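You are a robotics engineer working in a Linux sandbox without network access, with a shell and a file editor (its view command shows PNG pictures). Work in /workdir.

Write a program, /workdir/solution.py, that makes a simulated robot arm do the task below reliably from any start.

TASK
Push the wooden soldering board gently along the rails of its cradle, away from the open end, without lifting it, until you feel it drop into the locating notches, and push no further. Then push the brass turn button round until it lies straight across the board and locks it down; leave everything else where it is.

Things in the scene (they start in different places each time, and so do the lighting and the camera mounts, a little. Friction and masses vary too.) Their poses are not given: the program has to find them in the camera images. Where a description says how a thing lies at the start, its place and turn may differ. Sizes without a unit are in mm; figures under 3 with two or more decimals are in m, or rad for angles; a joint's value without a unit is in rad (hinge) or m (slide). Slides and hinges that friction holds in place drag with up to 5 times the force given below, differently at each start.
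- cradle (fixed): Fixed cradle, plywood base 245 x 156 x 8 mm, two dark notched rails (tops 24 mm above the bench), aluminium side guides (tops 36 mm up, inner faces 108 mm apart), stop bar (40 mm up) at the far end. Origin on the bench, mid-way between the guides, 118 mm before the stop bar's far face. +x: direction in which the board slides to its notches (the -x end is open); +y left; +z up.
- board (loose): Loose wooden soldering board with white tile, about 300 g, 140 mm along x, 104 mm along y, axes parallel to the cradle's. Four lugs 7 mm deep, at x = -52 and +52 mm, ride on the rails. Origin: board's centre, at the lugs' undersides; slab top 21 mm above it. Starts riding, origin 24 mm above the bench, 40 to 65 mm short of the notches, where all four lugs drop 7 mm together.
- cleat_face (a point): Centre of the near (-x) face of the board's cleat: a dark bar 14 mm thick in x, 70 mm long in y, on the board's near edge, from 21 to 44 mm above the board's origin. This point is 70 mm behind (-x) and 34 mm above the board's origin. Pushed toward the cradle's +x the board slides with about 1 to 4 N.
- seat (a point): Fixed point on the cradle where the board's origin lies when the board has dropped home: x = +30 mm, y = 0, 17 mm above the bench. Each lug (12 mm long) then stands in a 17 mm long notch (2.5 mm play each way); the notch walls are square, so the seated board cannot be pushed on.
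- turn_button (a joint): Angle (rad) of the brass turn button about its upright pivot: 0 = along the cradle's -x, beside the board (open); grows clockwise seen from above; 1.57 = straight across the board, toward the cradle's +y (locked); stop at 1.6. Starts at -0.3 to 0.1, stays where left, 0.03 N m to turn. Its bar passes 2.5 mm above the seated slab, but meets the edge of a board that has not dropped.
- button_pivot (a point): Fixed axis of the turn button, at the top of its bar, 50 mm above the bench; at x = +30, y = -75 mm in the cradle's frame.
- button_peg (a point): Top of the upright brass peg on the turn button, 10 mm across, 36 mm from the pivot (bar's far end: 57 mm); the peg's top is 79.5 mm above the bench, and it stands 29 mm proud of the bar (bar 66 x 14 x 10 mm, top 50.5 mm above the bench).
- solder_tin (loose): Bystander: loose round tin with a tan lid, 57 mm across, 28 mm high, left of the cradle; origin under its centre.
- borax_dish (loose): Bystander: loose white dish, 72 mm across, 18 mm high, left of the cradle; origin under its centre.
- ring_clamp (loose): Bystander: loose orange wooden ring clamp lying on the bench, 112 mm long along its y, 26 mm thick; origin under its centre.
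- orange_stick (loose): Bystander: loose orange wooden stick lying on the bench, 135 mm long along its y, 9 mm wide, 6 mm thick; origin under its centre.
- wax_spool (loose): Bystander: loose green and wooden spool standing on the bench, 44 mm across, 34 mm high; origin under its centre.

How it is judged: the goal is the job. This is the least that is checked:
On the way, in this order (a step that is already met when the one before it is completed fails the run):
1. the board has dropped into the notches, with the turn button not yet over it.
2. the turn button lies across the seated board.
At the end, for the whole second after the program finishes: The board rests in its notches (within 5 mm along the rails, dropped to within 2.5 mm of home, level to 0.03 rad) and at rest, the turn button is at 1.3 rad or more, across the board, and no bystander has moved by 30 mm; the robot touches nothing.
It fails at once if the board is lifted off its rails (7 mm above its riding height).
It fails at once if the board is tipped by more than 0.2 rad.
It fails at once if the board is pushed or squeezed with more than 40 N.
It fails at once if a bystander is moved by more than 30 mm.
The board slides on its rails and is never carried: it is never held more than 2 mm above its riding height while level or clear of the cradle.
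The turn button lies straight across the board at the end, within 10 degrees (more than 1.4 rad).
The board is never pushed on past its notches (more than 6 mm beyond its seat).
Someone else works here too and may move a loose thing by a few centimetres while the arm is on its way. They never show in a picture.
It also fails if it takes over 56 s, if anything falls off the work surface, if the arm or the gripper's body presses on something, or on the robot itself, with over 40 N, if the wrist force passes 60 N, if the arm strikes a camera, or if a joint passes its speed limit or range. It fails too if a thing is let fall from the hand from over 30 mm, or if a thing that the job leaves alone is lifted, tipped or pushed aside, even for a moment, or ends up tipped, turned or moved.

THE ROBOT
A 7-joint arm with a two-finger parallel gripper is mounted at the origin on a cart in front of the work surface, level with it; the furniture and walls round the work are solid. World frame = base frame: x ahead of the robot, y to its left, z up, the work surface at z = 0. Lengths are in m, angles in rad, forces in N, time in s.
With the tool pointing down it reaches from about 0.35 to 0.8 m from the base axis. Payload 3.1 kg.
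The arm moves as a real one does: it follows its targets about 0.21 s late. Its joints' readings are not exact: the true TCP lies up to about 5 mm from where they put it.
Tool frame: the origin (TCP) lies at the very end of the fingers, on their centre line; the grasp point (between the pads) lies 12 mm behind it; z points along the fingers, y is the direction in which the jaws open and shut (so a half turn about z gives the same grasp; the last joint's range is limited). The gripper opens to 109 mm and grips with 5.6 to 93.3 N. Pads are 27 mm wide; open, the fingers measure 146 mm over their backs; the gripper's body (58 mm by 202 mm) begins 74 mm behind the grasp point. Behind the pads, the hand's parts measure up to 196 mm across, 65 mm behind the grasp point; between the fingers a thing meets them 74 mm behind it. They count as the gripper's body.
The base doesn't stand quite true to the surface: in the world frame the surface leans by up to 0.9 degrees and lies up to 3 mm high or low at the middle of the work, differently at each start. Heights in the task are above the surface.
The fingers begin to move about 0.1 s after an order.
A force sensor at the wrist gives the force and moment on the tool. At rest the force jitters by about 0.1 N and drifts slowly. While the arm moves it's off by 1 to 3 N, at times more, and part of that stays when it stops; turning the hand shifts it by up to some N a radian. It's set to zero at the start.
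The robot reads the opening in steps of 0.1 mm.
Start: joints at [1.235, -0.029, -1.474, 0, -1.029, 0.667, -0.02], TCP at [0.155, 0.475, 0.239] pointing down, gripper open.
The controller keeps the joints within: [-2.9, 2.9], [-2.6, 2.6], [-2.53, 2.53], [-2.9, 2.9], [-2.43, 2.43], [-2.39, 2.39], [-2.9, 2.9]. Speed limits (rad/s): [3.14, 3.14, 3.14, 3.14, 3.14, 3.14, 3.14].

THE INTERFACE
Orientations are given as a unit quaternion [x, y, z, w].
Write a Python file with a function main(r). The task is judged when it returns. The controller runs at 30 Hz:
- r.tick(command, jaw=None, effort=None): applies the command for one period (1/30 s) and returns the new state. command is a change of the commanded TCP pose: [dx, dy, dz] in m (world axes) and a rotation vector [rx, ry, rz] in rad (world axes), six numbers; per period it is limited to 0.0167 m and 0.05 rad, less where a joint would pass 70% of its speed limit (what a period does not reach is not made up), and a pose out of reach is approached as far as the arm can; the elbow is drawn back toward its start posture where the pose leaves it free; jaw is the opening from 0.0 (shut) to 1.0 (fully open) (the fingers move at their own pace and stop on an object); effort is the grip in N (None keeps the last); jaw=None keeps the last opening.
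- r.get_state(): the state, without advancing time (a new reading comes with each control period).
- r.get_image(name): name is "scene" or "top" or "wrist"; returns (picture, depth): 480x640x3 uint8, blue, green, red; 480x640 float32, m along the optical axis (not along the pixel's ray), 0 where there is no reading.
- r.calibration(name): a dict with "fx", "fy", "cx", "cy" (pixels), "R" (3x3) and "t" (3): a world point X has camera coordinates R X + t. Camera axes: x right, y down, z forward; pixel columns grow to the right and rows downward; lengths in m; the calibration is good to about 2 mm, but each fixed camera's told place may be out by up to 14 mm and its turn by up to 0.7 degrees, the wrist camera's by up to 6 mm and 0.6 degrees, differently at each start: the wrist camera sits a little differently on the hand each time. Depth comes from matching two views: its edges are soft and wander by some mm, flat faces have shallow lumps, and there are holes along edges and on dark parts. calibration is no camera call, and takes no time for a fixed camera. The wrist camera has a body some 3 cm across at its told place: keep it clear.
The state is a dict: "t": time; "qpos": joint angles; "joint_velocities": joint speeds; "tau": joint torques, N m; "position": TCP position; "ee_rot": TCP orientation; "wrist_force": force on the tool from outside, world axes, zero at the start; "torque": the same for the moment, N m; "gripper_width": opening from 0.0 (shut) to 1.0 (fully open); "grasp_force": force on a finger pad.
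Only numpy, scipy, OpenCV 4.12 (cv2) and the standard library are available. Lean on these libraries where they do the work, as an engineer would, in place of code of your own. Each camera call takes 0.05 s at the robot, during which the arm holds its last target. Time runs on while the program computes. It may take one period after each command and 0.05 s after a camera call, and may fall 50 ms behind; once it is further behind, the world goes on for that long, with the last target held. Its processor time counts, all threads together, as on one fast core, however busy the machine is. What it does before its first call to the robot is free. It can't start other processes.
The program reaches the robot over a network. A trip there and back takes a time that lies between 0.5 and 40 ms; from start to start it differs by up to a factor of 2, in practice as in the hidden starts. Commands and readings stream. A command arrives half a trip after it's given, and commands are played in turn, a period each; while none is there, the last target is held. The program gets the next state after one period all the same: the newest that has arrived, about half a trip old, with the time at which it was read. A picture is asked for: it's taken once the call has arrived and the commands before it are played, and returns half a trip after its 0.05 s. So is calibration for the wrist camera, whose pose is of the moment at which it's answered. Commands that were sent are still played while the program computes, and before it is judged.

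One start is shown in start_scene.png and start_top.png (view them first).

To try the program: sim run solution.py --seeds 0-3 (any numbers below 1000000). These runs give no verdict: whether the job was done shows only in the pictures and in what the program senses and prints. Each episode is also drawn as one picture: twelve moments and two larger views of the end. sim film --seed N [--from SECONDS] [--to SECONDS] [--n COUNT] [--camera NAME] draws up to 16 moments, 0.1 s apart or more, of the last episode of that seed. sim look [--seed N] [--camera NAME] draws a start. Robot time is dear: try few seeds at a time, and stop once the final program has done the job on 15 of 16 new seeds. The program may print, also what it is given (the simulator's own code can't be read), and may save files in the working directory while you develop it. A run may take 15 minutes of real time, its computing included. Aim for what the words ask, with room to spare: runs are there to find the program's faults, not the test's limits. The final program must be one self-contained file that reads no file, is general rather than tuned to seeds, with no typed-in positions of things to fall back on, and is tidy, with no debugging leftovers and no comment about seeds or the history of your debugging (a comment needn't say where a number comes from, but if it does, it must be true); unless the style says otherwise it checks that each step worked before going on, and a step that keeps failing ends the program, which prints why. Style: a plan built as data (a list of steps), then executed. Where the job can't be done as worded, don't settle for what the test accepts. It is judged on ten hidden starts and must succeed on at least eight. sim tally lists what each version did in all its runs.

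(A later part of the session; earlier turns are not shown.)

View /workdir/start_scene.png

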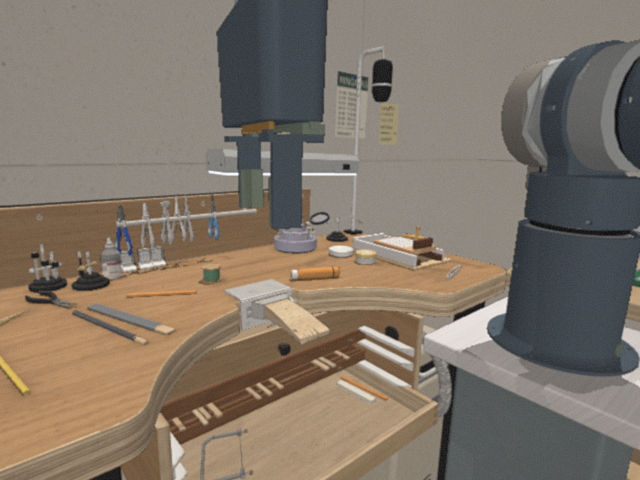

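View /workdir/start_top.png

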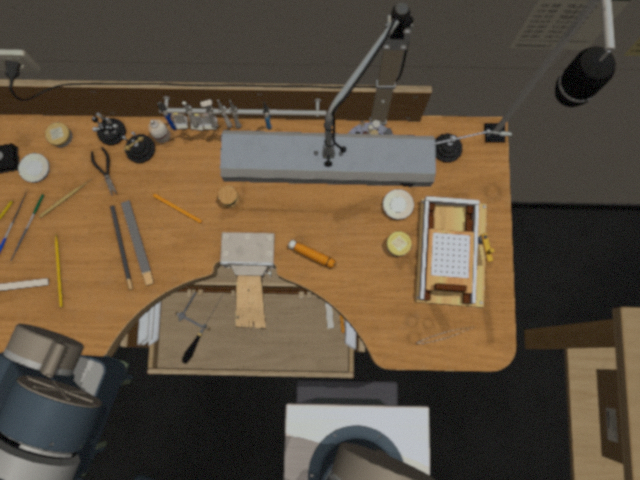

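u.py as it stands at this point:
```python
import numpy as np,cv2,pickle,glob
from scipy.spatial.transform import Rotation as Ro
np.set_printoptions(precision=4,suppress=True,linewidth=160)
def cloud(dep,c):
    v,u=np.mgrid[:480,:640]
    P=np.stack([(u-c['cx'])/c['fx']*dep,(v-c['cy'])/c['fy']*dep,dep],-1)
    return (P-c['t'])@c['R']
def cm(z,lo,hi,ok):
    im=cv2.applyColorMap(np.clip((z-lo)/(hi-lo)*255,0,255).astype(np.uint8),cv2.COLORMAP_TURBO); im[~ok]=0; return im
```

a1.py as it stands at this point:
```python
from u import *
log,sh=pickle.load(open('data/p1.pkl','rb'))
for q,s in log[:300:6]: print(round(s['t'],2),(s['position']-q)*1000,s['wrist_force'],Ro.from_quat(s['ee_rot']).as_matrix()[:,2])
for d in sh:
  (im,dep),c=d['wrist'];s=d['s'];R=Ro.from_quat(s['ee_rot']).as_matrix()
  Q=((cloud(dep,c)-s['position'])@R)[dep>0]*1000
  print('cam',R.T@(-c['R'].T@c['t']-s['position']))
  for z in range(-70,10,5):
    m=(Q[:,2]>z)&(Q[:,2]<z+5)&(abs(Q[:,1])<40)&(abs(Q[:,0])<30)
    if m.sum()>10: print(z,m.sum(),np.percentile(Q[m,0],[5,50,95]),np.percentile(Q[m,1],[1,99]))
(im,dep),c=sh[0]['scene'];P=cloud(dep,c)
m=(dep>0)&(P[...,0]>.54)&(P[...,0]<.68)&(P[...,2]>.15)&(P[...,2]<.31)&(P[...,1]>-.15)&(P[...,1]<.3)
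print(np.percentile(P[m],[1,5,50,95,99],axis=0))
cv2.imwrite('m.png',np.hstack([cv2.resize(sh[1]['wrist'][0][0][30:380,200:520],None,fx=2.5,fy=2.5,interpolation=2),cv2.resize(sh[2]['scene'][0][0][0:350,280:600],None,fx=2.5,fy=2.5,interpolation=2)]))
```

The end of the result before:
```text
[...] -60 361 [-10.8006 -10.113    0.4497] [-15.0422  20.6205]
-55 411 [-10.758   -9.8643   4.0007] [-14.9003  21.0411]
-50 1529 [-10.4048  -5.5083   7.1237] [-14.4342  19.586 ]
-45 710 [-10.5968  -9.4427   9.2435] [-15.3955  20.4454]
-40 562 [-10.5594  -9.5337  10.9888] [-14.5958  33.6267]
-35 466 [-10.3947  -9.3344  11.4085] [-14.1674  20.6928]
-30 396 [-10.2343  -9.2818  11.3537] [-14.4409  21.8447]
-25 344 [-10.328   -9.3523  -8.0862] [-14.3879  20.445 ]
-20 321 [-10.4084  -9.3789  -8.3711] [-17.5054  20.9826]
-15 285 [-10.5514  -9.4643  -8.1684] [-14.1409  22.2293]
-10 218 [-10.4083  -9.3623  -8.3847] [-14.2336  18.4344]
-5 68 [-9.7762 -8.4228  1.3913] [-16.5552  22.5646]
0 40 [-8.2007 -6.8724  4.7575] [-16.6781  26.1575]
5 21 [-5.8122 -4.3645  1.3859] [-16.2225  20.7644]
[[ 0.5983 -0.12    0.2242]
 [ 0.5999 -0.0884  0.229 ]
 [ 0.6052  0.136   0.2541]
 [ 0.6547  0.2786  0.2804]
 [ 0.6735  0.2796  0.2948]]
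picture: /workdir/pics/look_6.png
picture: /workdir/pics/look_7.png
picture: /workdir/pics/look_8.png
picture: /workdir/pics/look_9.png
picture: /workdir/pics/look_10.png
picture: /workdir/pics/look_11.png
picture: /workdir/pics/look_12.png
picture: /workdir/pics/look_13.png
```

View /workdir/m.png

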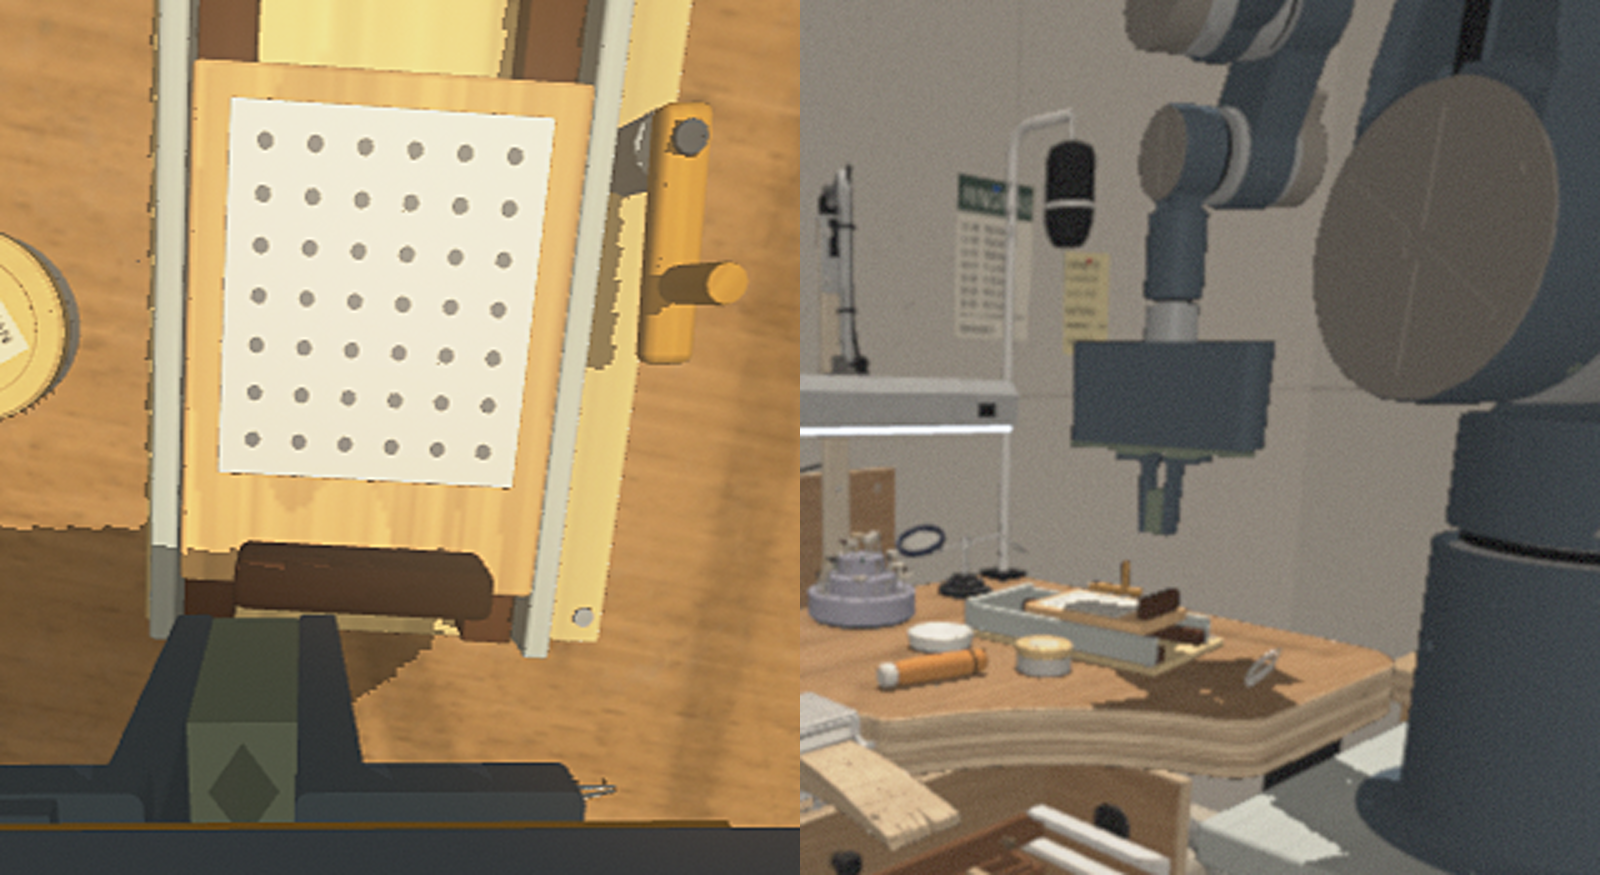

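```bash
cd /workdir; cat > a2.py <<'E'
from u import *
a=[cv2.imread(f'pics/look_{i}.png')[110:380,300:540] for i in range(6,14)]
top=cv2.resize(np.vstack([np.hstack(a[:4]),np.hstack(a[4:])]),None,fx=1.5,fy=1.5)
cv2.imwrite('m2.png',top)
log,sh=pickle.load(open('data/p1.pkl','rb'))
out=[]
for d in sh:
  (im,dep),c=d['wrist'];P=cloud(dep,c);ok=(dep>0)
  m=ok&(abs(P[...,2])<.012)&(np.hypot(P[...,0]-.48,P[...,1]+.12)<.25)
  for t in(.012,.004,.003):
    A=np.c_[P[m][:,:2],np.ones(m.sum())];k=np.linalg.lstsq(A,P[m][:,2],rcond=None)[0]
    H=P[...,2]-P[...,:2]@k[:2]-k[2]; m&=abs(H)<t
  print(k,H[m].std())
  n=np.array([-k[0],-k[1],1]);n/=np.linalg.norm(n)
  ex=np.array([np.cos(.2),np.sin(.2),0]);ex-=n*(n@ex);ex/=np.linalg.norm(ex);B=np.c_[ex,np.cross(n,ex),n]
  o=np.array([.49,-.125,0]);o[2]=o[:2]@k[:2]+k[2]
  Q=((P-o)@B)[ok]*1000;col=im[ok];s=Q[:,2]<95;Q=Q[s];col=col[s]
  i=np.argsort(Q[:,2]);Q=Q[i];col=col[i]
  img=np.zeros((900,660,3),np.uint8)
  cz=cm(Q[:,2:3],0,85,np.ones((len(Q),1),bool))[:,0]
  for q,cc in zip(Q,cz): cv2.circle(img,(int(300-q[1]*3),int(450-q[0]*3)),2,cc.tolist(),-1)
  for x in range(-140,150,20): cv2.line(img,(0,450-3*x),(660,450-3*x),(255,255,255),1);cv2.putText(img,str(x),(0,450-3*x),0,.5,(255,255,255))
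  for y in range(-100,100,20): cv2.line(img,(300-3*y,0),(300-3*y,900),(255,255,255),1);cv2.putText(img,str(y),(300-3*y,15),0,.5,(255,255,255))
  out.append(img)
  for nm,b in dict(tile=(-50,10,-20,20),base=(60,90,-15,15),rail=(50,65,-48,-42)).items():
    s=(Q[:,0]>b[0])&(Q[:,0]<b[1])&(Q[:,1]>b[2])&(Q[:,1]<b[3]);print(nm,np.median(Q[s,2]),Q[s,2].std())
cv2.imwrite('m.png',np.hstack(out))
E
python3 a2.py
```

View /workdir/m.png

View /workdir/m2.png

```text
[-0.0204  0.0045  0.0096] 0.0008244349465295242
tile 45.42307364363755 0.7642011470698052
base 7.857461967274947 0.8320862543586949
rail 7.799013062331737 0.812703631182581
[-0.0203  0.0047  0.0094] 0.0007561490751151126
tile 45.4770664067092 0.6968677966695146
base 7.904161988822605 0.7610038487967964
rail 7.845968272067712 0.7733522337376652
[-0.0146  0.0078  0.0082] 0.0007751283708043352
tile 45.33255880636326 2.782943392836828
base 7.702458174205045 1.638178144624944
rail 10.12156228167502 5.514053095343843
```

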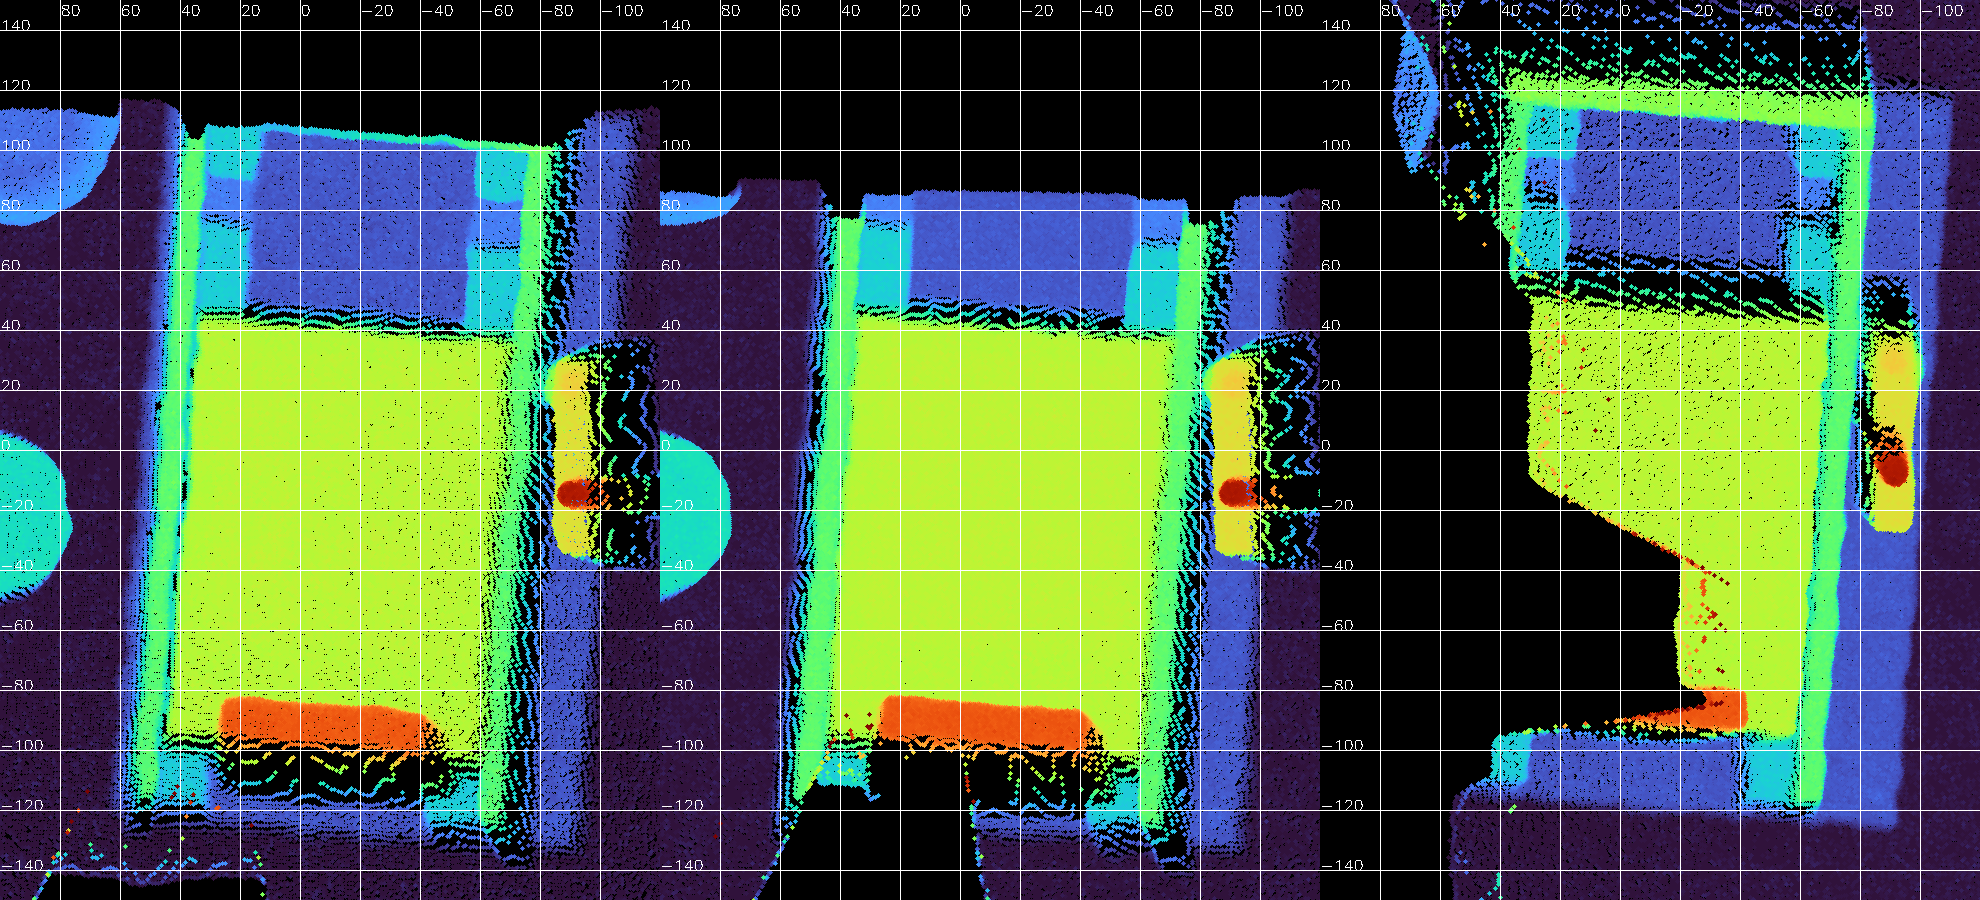

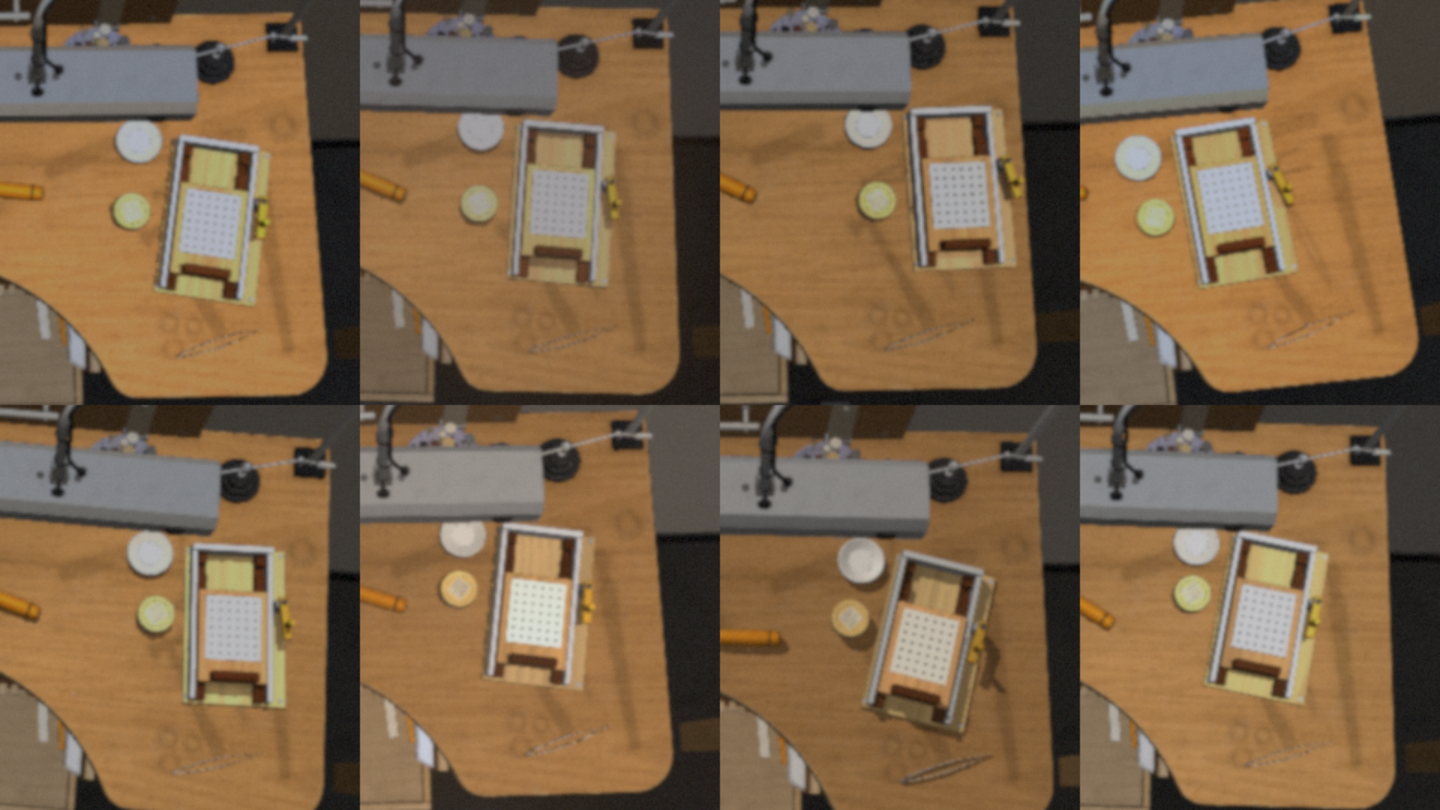

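```bash
cd /workdir; cat > part1.py <<'E'
"""Slide the soldering board into its notches, then lock it with the turn button.

The cradle is found by fitting a box model to depth pictures. Both pushes are made with
the front of the shut fingers and are ended by the wrist force. The job is the list PLAN.
Units are m, rad, N and s.
"""
from collections import deque
from dataclasses import dataclass, replace
from typing import Callable

import cv2
import numpy as np
from scipy.optimize import least_squares
from scipy.spatial.transform import Rotation

MM = 0.001
DT = 1 / 30

# The cradle, the board and the button, in the cradle's frame.
SEAT_X = 30 * MM
SEAT_Z = 17 * MM
RIDING_Z = 24 * MM
NOTCH_PLAY = 2.5 * MM
CLEAT_BEHIND = 70 * MM
PIVOT = np.array([30, -75, 0]) * MM
PEG_ARM = 36 * MM
PEG_RADIUS = 5 * MM
LOCKED = np.pi / 2

# Their shapes as boxes (x from, x to, y from, y to, z from, z to), each in its own frame.
CRADLE_BOXES = MM * np.array([
    (-400, 400, -400, 400, -50, 0),  # bench
    (-125, 120, -92, 64, -20, 8),  # base
    (-122, 118, 54, 60, 0, 36),  # guides
    (-122, 118, -60, -54, 0, 36),
    (108, 118, -60, 60, 0, 40),  # stop bar
    *[(x0, x1, y0, y1, 0, top)  # rails, with their notches
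      for y0, y1 in ((36, 56), (-56, -36))
      for x0, x1, top in ((-122, 110, 17), (-122, -30.5, 24), (-13.5, 73.5, 24), (90.5, 110, 24))],
    (20, 40, -85, -65, 0, 40),  # the button's post
])
BOARD_BOXES = MM * np.array([
    (-70, 70, -52, 52, 7, 21),  # slab
    (-70, -56, -35, 35, 7, 44),  # cleat
])
BUTTON_BOXES = MM * np.array([
    (-57, 9, -7, 7, 40.5, 50.5),  # bar
    (-40.5, -31.5, -4.5, 4.5, 41, 79.5),  # peg
])

# The shut fingers, in the tool frame. Their front is the side with the camera, tool -x.
FINGER_FRONT = 13.5 * MM
PAD_TOP = 48 * MM


class StepFailed(Exception):
    """A step did not do what it should; the message says why."""


# ---------------------------------------------------------------------------- seeing

@dataclass(frozen=True)
class Scene:
    """The cradle's pose in the world, and the board and the button in the cradle."""
    origin: np.ndarray
    turn: Rotation
    board: np.ndarray
    board_pitch: float = 0.0
    button: float = 0.0

    def to_world(self, points):
        return self.origin + self.turn.apply(points)

    def to_cradle(self, points):
        return self.turn.inv().apply(points - self.origin)

    def nudged(self, change):
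        """This scene with a change added to each of its eleven numbers."""
        return Scene(self.to_world(change[:3]), self.turn * Rotation.from_rotvec(change[3:6]),
                     self.board + change[6:9], self.board_pitch + change[9],
                     self.button + change[10])

    def distance(self, points):
        """Signed distance from world points to the modelled surfaces."""
        local = self.to_cradle(points)
        return np.minimum.reduce([box_distance(local, CRADLE_BOXES),
                                  self.board_distance(local), self.button_distance(local)])

    def board_distance(self, local):
        unpitch = Rotation.from_euler("y", -self.board_pitch)
        return box_distance(unpitch.apply(local - self.board), BOARD_BOXES)

    def button_distance(self, local):
        unturn = Rotation.from_euler("z", self.button)
        return box_distance(unturn.apply(local - PIVOT), BUTTON_BOXES)


def box_distance(points, boxes):
    """Signed distance from each point to the nearest of the boxes."""
    x, y, z = (np.maximum(boxes[:, 2 * i, None] - points[:, i], points[:, i] - boxes[:, 2 * i + 1, None])
               for i in range(3))
    return np.maximum(np.maximum(x, y), z).min(axis=0)


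def depth_points(depth, camera):
    """World points of a depth picture, without the smeared ones along depth steps."""
    spread = cv2.morphologyEx(cv2.medianBlur(depth, 3), cv2.MORPH_GRADIENT, np.ones((3, 3), np.uint8))
    rows, columns = np.nonzero((depth > 0) & (spread < 10 * depth / camera["fx"]))
    z = depth[rows, columns]
    seen = np.column_stack([(columns - camera["cx"]) / camera["fx"] * z,
                            (rows - camera["cy"]) / camera["fy"] * z, z])
    return (seen - camera["t"]) @ camera["R"]


def thinned(points, count):
    return points[np.random.default_rng(0).permutation(len(points))[:count]]


def finger_offset(points):
    """How far the shut fingers appear from their true place, from points in the tool frame."""
    x, y, z = points.T
    fingers = (abs(x) < 25 * MM) & (abs(y) < 30 * MM)
    front = fingers & (z > -35 * MM) & (z < -12 * MM) & (x < -4 * MM)
    if front.sum() < 200:
        raise StepFailed("the wrist camera does not see the shut fingers")
    front_x = np.median(x[front])
    middle_y = np.percentile(y[front & (abs(x - front_x) < 2 * MM)], [3, 97]).mean()
    pads = (fingers & (abs(z + PAD_TOP) < 12 * MM) & (abs(y - middle_y) < 8 * MM)
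            & (abs(x - front_x - 5 * MM) < 3 * MM))
    if pads.sum() < 50:
        raise StepFailed("the wrist camera does not see the tops of the pads")
    return np.array([front_x + FINGER_FRONT, middle_y, np.median(z[pads]) + PAD_TOP])


def bench_plane(points):
    """Coefficients (a, b, c) of the bench top, z = a x + b y + c."""
    low = thinned(points[abs(points[:, 2]) < 40 * MM], 4000)
    if len(low) < 500:
        raise StepFailed("the bench is not in view")
    plane = np.array([0, 0, np.percentile(low[:, 2], 35)])
    for scale in (5 * MM, 1.5 * MM):
        plane = least_squares(lambda p: low[:, :2] @ p[:2] + p[2] - low[:, 2], plane,
                              loss="cauchy", f_scale=scale).x
    return plane


def search_cradle(points):
    """A rough scene: the best match of the model's heights anywhere within the arm's reach."""
    cell, corner, shape, half = 4 * MM, np.array([0.1, -0.9]), (220, 450), 40
    plane = bench_plane(points)
    height = points[:, 2] - points[:, :2] @ plane[:2] - plane[2]
    index = np.round((points[:, :2] - corner) / cell).astype(int)
    keep = (height > -15 * MM) & (height < 90 * MM) & ((index >= 0) & (index < shape)).all(axis=1)
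    heights, known = np.zeros((2, *shape), np.float32)
    heights[tuple(index[keep].T)] = height[keep].clip(0, 50 * MM)
    known[tuple(index[keep].T)] = 1

    board = np.array([SEAT_X - 52 * MM, 0, RIDING_Z])
    boxes = np.vstack([CRADLE_BOXES, BOARD_BOXES + board.repeat(2), BUTTON_BOXES + PIVOT.repeat(2)])
    x, y = np.mgrid[-half:half + 1, -half:half + 1] * cell
    model = np.max([top * ((x >= x0) & (x <= x1) & (y >= y0) & (y <= y1))
                    for x0, x1, y0, y1, _, top in boxes], axis=0).clip(0, 50 * MM).astype(np.float32)

    matches = []
    for heading in np.arange(-1.0, 1.01, 0.05):
        warp = cv2.getRotationMatrix2D((half, half), np.degrees(heading), 1)
        turned = cv2.warpAffine(model, warp, model.shape)
        # The share of the model's squared height by which it beats a bare bench.
        gain = (2 * cv2.matchTemplate(heights, turned, cv2.TM_CCORR)
                - cv2.matchTemplate(known, turned ** 2, cv2.TM_CCORR)) / (turned ** 2).sum()
        _, score, _, (column, row) = cv2.minMaxLoc(gain)
        matches.append((score, heading, row, column))
    score, heading, row, column = max(matches)
    if score < 0.5:
        raise StepFailed(f"nothing in view is shaped like the cradle (best match {score:.2f})")
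    place = corner + (np.array([row, column]) + half) * cell
    return Scene(np.append(place, place @ plane[:2] + plane[2]),
                 Rotation.from_euler("z", heading), board)


def fit_scene(points, guess):
    """Fit the model to wrist camera points, given the cradle's pose to within some mm."""
    local = guess.to_cradle(points)
    near = (abs(local - np.array([-15, -20, 40]) * MM) < np.array([155, 105, 50]) * MM).all(axis=1)
    points = thinned(points[near], 7000)
    local = guess.to_cradle(points)
    raised = local[(local[:, 2] > 30 * MM) & (abs(local[:, 1]) < 45 * MM)][:1000]
    peg = local[(local[:, 2] > 72 * MM) & (np.hypot(*(local - PIVOT)[:, :2].T) < 48 * MM)
                & (local[:, 1] < -30 * MM) & (local[:, 0] > -18 * MM)]
    if len(raised) < 200 or len(peg) < 3:
        raise StepFailed("the board and the button's peg are not both in view")

    places = [np.array([x, 0, RIDING_Z]) for x in np.arange(-80 * MM, SEAT_X, 3 * MM)]
    places.append(np.array([SEAT_X, 0, SEAT_Z]))
    board = min(places, key=lambda place: abs(
        replace(guess, board=place).board_distance(raised)).clip(0, 10 * MM).sum())
    arm = np.median(peg, axis=0) - PIVOT
    scene = replace(guess, board=board, board_pitch=0.0, button=np.arctan2(arm[1], -arm[0]))

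    size = np.array([1, 1, 1, 10, 10, 10, 1, 1, 1, 10, 30]) * MM
    for scale in (3 * MM, 1 * MM):
        # The second term holds still whatever the view leaves undetermined.
        fit = least_squares(lambda c: np.append(scene.nudged(c * size).distance(points), 0.1 * MM * c) / scale,
                            np.zeros(len(size)), loss="cauchy", max_nfev=12, ftol=1e-4)
        scene = scene.nudged(fit.x * size)
    agreement = np.mean(abs(scene.distance(points)) < 2.5 * MM)
    if agreement < 0.75:
        raise StepFailed(f"only {agreement:.0%} of the depth points fit the model of the cradle")
    return scene
E
cat > t1.py <<'E'
from u import *
from part1 import *
import time
cv2.setNumThreads(1)
def show(sc): return f"o {sc.origin*1000} eul {sc.turn.as_euler('xyz')} board {sc.board*1000} p {sc.board_pitch:.3f} btn {sc.button:.3f}"
def resid(P,sc):
  Q=sc.to_cradle(P)*1000;r=sc.distance(P)*1000;s=Q[:,2]<95;Q=Q[s];r=r[s]
  i=np.argsort(Q[:,2]);Q=Q[i];r=r[i]
  img=np.zeros((900,620,3),np.uint8)
  cz=cm(r[:,None],-5,5,np.ones((len(Q),1),bool))[:,0]
  for q,cc in zip(Q,cz): cv2.circle(img,(int(270-q[1]*3),int(450-q[0]*3)),1,cc.tolist(),-1)
  for B,off,a in((CRADLE_BOXES,np.zeros(3),0),(BOARD_BOXES,sc.board,0),(BUTTON_BOXES,PIVOT,-sc.button)):
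    for b in B:
      c=(Ro.from_euler('z',a).apply([[b[0],b[2],0],[b[1],b[2],0],[b[1],b[3],0],[b[0],b[3],0]])+off)*1000
      cv2.polylines(img,[np.c_[270-c[:,1]*3,450-c[:,0]*3].round().astype(np.int32)],True,(255,255,255))
  return img
if __name__=='__main__':
  d=pickle.load(open(glob.glob('data/p0*')[0],'rb'))
  t=time.time();sc=search_cradle(depth_points(d['top'][0][1],d['top'][1]));print(time.time()-t,show(sc))
  log,sh=pickle.load(open('data/p1.pkl','rb'));out=[]
  for i,d in enumerate(sh):
    (im,dep),c=d['wrist'];s=d['s'];R=Ro.from_quat(s['ee_rot']);t=time.time()
    P=depth_points(dep,c);off=finger_offset(R.inv().apply(P-s['position']));P=P-R.apply(off);print(off*1000)
    if i==0: sc=search_cradle(P);print(show(sc))
    sc=fit_scene(P,sc);print(time.time()-t,show(sc));out.append(resid(P,sc))
  cv2.imwrite('m.png',np.hstack(out))
E
OMP_NUM_THREADS=1 python3 t1.py
```

View /workdir/m.png

```text
0.14420771598815918 o [ 488.     -124.        0.9125] eul [0.   0.   0.15] board [-22.   0.  24.] p 0.000 btn 0.000
[4.0042 2.7224 1.0126]
o [ 492.     -144.        0.1009] eul [0.   0.   0.15] board [-22.   0.  24.] p 0.000 btn 0.000
0.2838129997253418 o [ 494.1289 -141.4173   -0.0736] eul [0.0074 0.0202 0.1185] board [-26.5641  -1.6694  24.2552] p -0.002 btn -0.108
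[4.0566 2.7149 0.9888]
0.10385966300964355 o [ 496.3823 -141.7427   -0.282 ] eul [0.0067 0.0202 0.1184] board [-28.4983  -0.412   24.305 ] p -0.001 btn -0.088
[4.0405 3.01   0.8861]
0.09766864776611328 o [ 495.4729 -141.7303    0.4658] eul [0.0079 0.0136 0.1185] board [-29.1229  -0.3164  24.3118] p -0.001 btn -0.100
```

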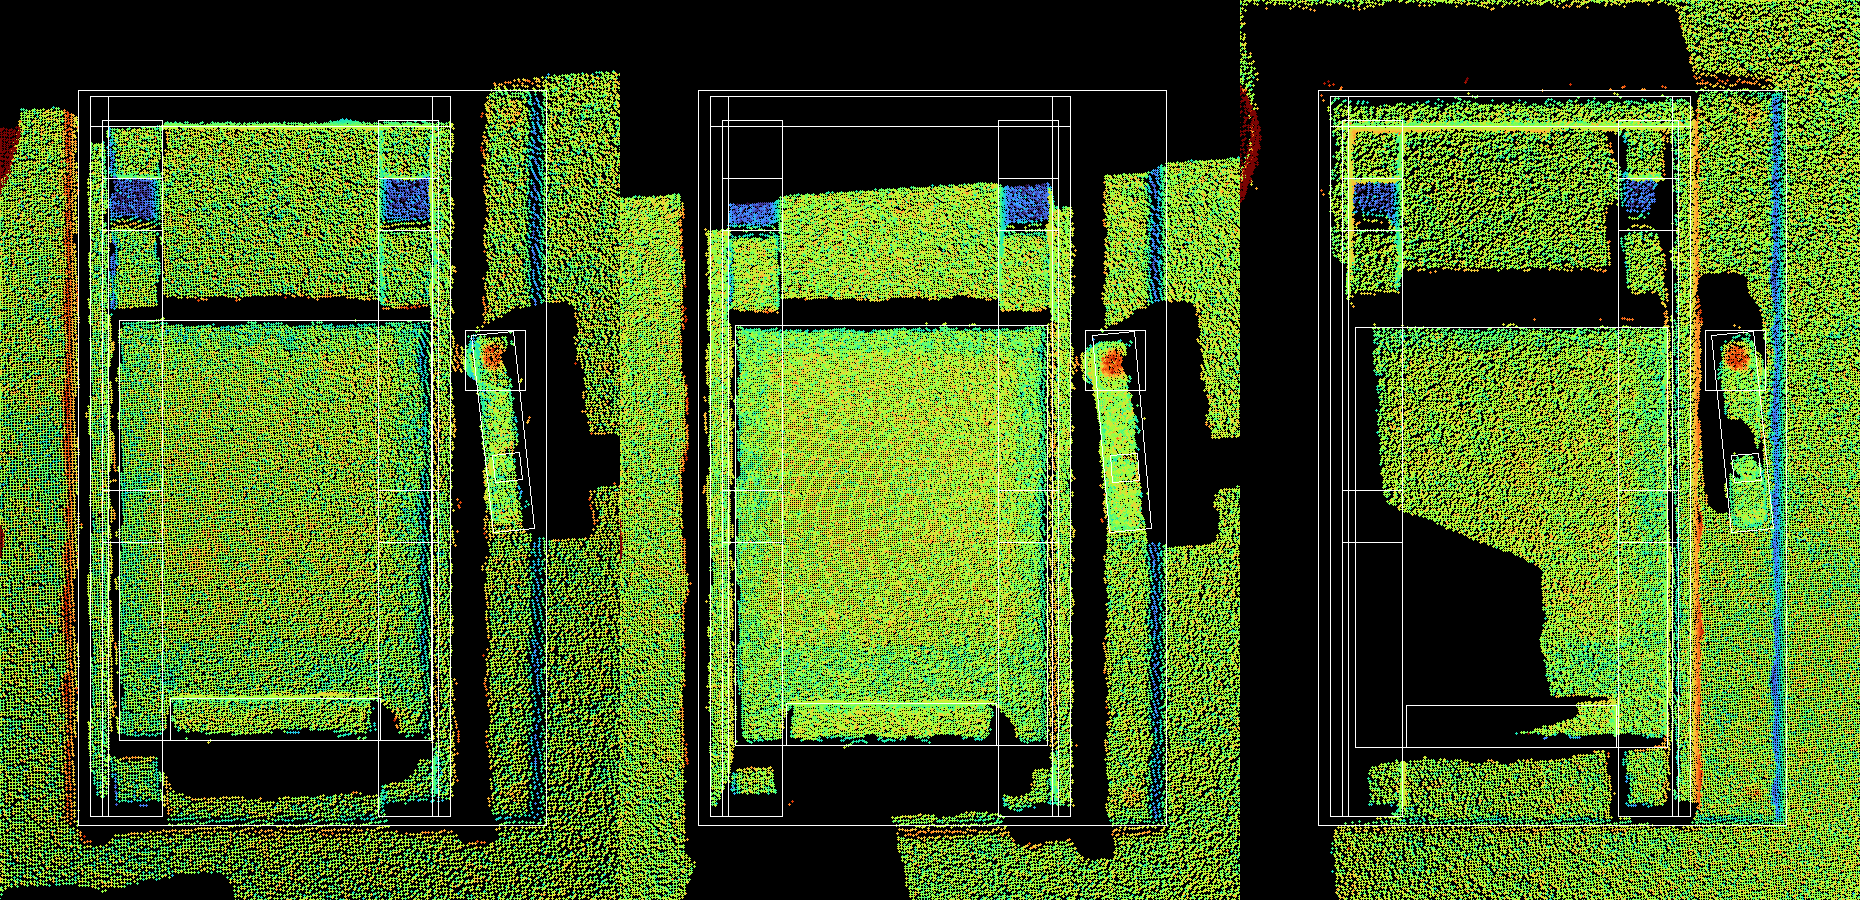

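```bash
cd /workdir; python3 - <<'E'
s=open('part1.py').read()
s=s.replace("(-125, 120, -92, 64, -20, 8)","(-124, 121, -88, 68, -20, 8)").replace("(-122, 118, 54","(-118, 118, 54").replace("(-122, 118, -60","(-118, 118, -60")
s=s.replace("((-122, 110, 17), (-122, -30.5, 24)","((-118, 110, 13), (-118, -30.5, 24)").replace("((36, 56), (-56, -36))","((36, 53), (-53, -36))")
s=s.replace("79.5),  # peg\n","79.5),  # peg\n    (-4, 4, -4, 4, 41, 53.5),  # head of the pivot\n")
open('part1.py','w').write(s)
E
OMP_NUM_THREADS=1 python3 t1.py
cat > part2.py <<'E'


# ---------------------------------------------------------------------------- moving

@dataclass(frozen=True)
class Pose:
    position: np.ndarray
    turn: Rotation


def pose_of(state):
    return Pose(np.array(state["position"]), Rotation.from_quat(state["ee_rot"]))


def pushing_turn(heading, lean=0.0):
    """Fingers down, their front facing the heading, the hand leaning back from it."""
    return Rotation.from_euler("yz", [np.pi - lean, heading])


class Arm:
    """Streams poses to the controller and keeps track of the one last commanded."""

    def __init__(self, robot):
        self.robot = robot
        self.state = robot.get_state()
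        self.target = pose_of(self.state)
        self.forces = deque([np.array(self.state["wrist_force"])], maxlen=8)

    @property
    def pose(self):
        return pose_of(self.state)

    def force(self, samples):
        """The wrist force, averaged over the newest samples."""
        return np.mean(list(self.forces)[-samples:], axis=0)

    def command(self, pose):
        change = np.append(pose.position - self.target.position,
                           (pose.turn * self.target.turn.inv()).as_rotvec())
        self.state = self.robot.tick(change, jaw=0.0, effort=GRIP)
        self.target = pose
        self.forces.append(np.array(self.state["wrist_force"]))

    def hold(self, seconds):
        for _ in range(round(seconds / DT)):
            self.command(self.target)

    def settle(self):
        """Come to rest clear of everything, and measure further moves from there."""
        self.hold(0.6)
        self.target = self.pose

    def move(self, goal, speed=0.15, bump=12.0, round_base=False):
        """Move smoothly to a pose; on meeting a force of `bump`, back away and give up."""
        start, unloaded = self.target, self.force(8)
        ends = np.array([start.position, goal.position])
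        if round_base:
            ends[:, :2] = [(np.hypot(x, y), np.arctan2(y, x)) for x, y, _ in ends]
        spin = (goal.turn * start.turn.inv()).as_rotvec()
        seconds = max(np.linalg.norm(goal.position - start.position) / speed,
                      np.linalg.norm(spin) / TURN_SPEED, 0.4)
        count = int(np.ceil(seconds / DT))
        shares = (1 - np.cos(np.linspace(0, np.pi, count + 1))) / 2
        places = ends[0] + np.outer(shares, ends[1] - ends[0])
        if round_base:
            places[:, :2] = [(r * np.cos(a), r * np.sin(a)) for r, a, _ in places]
        path = [Pose(place, Rotation.from_rotvec(share * spin) * start.turn)
                for place, share in zip(places, shares)]
        for i, pose in enumerate(path + path[-1:] * LAG_TICKS):
            self.command(pose)
            if np.linalg.norm(self.force(3) - unloaded) > bump:
                for earlier in path[min(i, count)::-2][:LAG_TICKS + 3]:
                    self.command(earlier)
                self.settle()
                raise StepFailed("the hand bumped into something")

    def wrist_points(self):
        """World points from the wrist camera, its mount corrected by where it sees the fingers."""
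        _, depth = self.robot.get_image("wrist")
        points = depth_points(depth, self.robot.calibration("wrist"))
        hand = self.pose
        return points - hand.turn.apply(finger_offset(hand.turn.inv().apply(points - hand.position)))
E
cat > probe2_tail.py <<'E'
GRIP=30;TURN_SPEED=0.8;LAG_TICKS=7
import pickle,time
def show(sc): return f"o {(sc.origin*1000).round(1)} eul {sc.turn.as_euler('xyz').round(3)} board {(sc.board*1000).round(1)} p {sc.board_pitch:.3f} btn {sc.button:.3f}"
class Rec:
    def __init__(s,r): s.r=r;s.log=[];s.im=[];s.tag=''
    def tick(s,c,**k): st=s.r.tick(c,**k);s.log.append((s.tag,c,st));return st
    def get_state(s): return s.r.get_state()
    def get_image(s,n): i=s.r.get_image(n);s.im.append([n,i,s.r.get_state()]);return i
    def calibration(s,n): c=s.r.calibration(n);s.im[-1].append(c);return c
def main(r):
    r=Rec(r);a=Arm(r)
    sc=search_cradle(depth_points(r.get_image('top')[1],r.calibration('top')));print(show(sc))
    def P(x,y,z,h=0,l=0): return Pose(sc.to_world(np.array([x,y,z])*MM),sc.turn*pushing_turn(h,l))
    a.move(P(-80,-15,230),.25,round_base=True);a.settle()
    a.move(P(-80,-15,230));a.settle()
    p=a.wrist_points();sc=fit_scene(p,search_cradle(p));print(show(sc))
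    x=sc.board[0]*1000-70-13.5-12
    a.move(P(x,0,95));a.settle();sc=fit_scene(a.wrist_points(),sc);print(show(sc))
    x=sc.board[0]*1000-70-13.5-12
    r.tag='down';a.move(P(x,0,42),.04,bump=6);a.settle();f0=a.force(8);r.tag='push';s0=sc
    while x<-45:
        x+=(12 if x<-66 else 4)*DT;a.command(P(x,0,42))
        if sc.turn.inv().apply(a.force(2)-f0)[0]<-9:break
    r.tag='back';a.move(P(x-12,0,42),.04,bump=40);a.settle();r.tag=''
    sc=fit_scene(a.wrist_points(),sc);print(show(sc))
    a.move(P(x-12,0,100));a.settle();sc=fit_scene(a.wrist_points(),sc);print(show(sc))
    pickle.dump((r.log,r.im,s0.origin,s0.turn.as_quat()),open('data/p2_%d.pkl'%time.time(),'wb'))
E
cat part1.py part2.py probe2_tail.py > probe2.py; sim run probe2.py --seeds 2-3
```

```text
0.1143040657043457 o [ 488.     -128.        0.8817] eul [0.   0.   0.15] board [-22.   0.  24.] p 0.000 btn 0.000
[4.0042 2.7224 1.0126]
o [ 492.     -144.        0.1009] eul [0.   0.   0.15] board [-22.   0.  24.] p 0.000 btn 0.000
0.19894719123840332 o [ 494.2214 -142.1304   -0.0788] eul [0.0071 0.0201 0.1202] board [-26.5527  -0.9612  24.2587] p -0.002 btn -0.089
[4.0566 2.7149 0.9888]
0.13525700569152832 o [ 495.5238 -142.0955   -0.2536] eul [0.0066 0.02   0.1231] board [-27.7417  -1.2349  24.3129] p -0.002 btn -0.088
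[4.0405 3.01   0.8861]
0.09840655326843262 o [ 495.4912 -142.6919    0.4738] eul [0.0081 0.0137 0.124 ] board [-29.9388   0.9889  24.2889] p -0.003 btn -0.033
seed 2: stopped at 20.07 s: the program stopped with an error, or used up its computing time (20.07 s, 0.44 s of it while the program computed)
  peaks (forces smoothed over 0.04 s; joint_speed as a share of its limit): {'wrist_N': 14.13, 'joint_speed': 0.28}
  printed:
    Traceback (most recent call last):
      File "/workdir/probe2.py", line 317, in main
        sc=fit_scene(a.wrist_points(),sc);print(show(sc))
                     ~~~~~~~~~~~~~~^^
      File "/workdir/probe2.py", line 292, in wrist_points
        return points - hand.turn.apply(finger_offset(hand.turn.inv().apply(points - hand.position)))
                                        ~~~~~~~~~~~~~^^^^^^^^^^^^^^^^^^^^^^^^^^^^^^^^^^^^^^^^^^^^^^^
      File "/workdir/probe2.py", line 132, in finger_offset
        raise StepFailed("the wrist camera does not see the tops of the pads")
    program.StepFailed: the wrist camera does not see the tops of the pads
    o [ 524.  -216.     6.7] eul [ 0.   0.  -0.2] board [-22.   0.  24.] p 0.000 btn 0.000
    o [ 508.8 -214.4   -3.6] eul [ 0.009  0.005 -0.229] board [-20.3  -0.1  24.2] p -0.003 btn -0.235
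    o [ 509.4 -214.7   -4.1] eul [ 0.009  0.005 -0.228] board [-20.2   0.4  24.2] p -0.003 btn -0.183
seed 3: ran (24.11 s, 0.68 s of it while the program computed)
  peaks (forces smoothed over 0.04 s; joint_speed as a share of its limit): {'wrist_N': 14.22, 'joint_speed': 0.29}
  printed:
    o [ 504. -244.    5.] eul [ 0.    0.   -0.05] board [-22.   0.  24.] p 0.000 btn 0.000
    o [ 503.4 -228.6   -4.3] eul [ 0.014 -0.007 -0.025] board [-32.4   0.6  24.2] p -0.003 btn 0.037
    o [ 503.8 -229.7   -4.9] eul [ 0.014 -0.007 -0.027] board [-32.9   0.3  24.4] p -0.004 btn -0.009
    o [ 503.3 -229.4   -4.8] eul [ 0.013 -0.007 -0.03 ] board [32.4  0.  17.4] p -0.003 btn -0.014
    o [ 503.1 -229.1   -4.7] eul [ 0.014 -0.007 -0.028] board [33.  -0.3 17.3] p -0.003 btn -0.017
seed 2 drawn, picture: /workdir/pics/film_4_2.png
seed 3 drawn, picture: /workdir/pics/film_4_3.png
2 run
```

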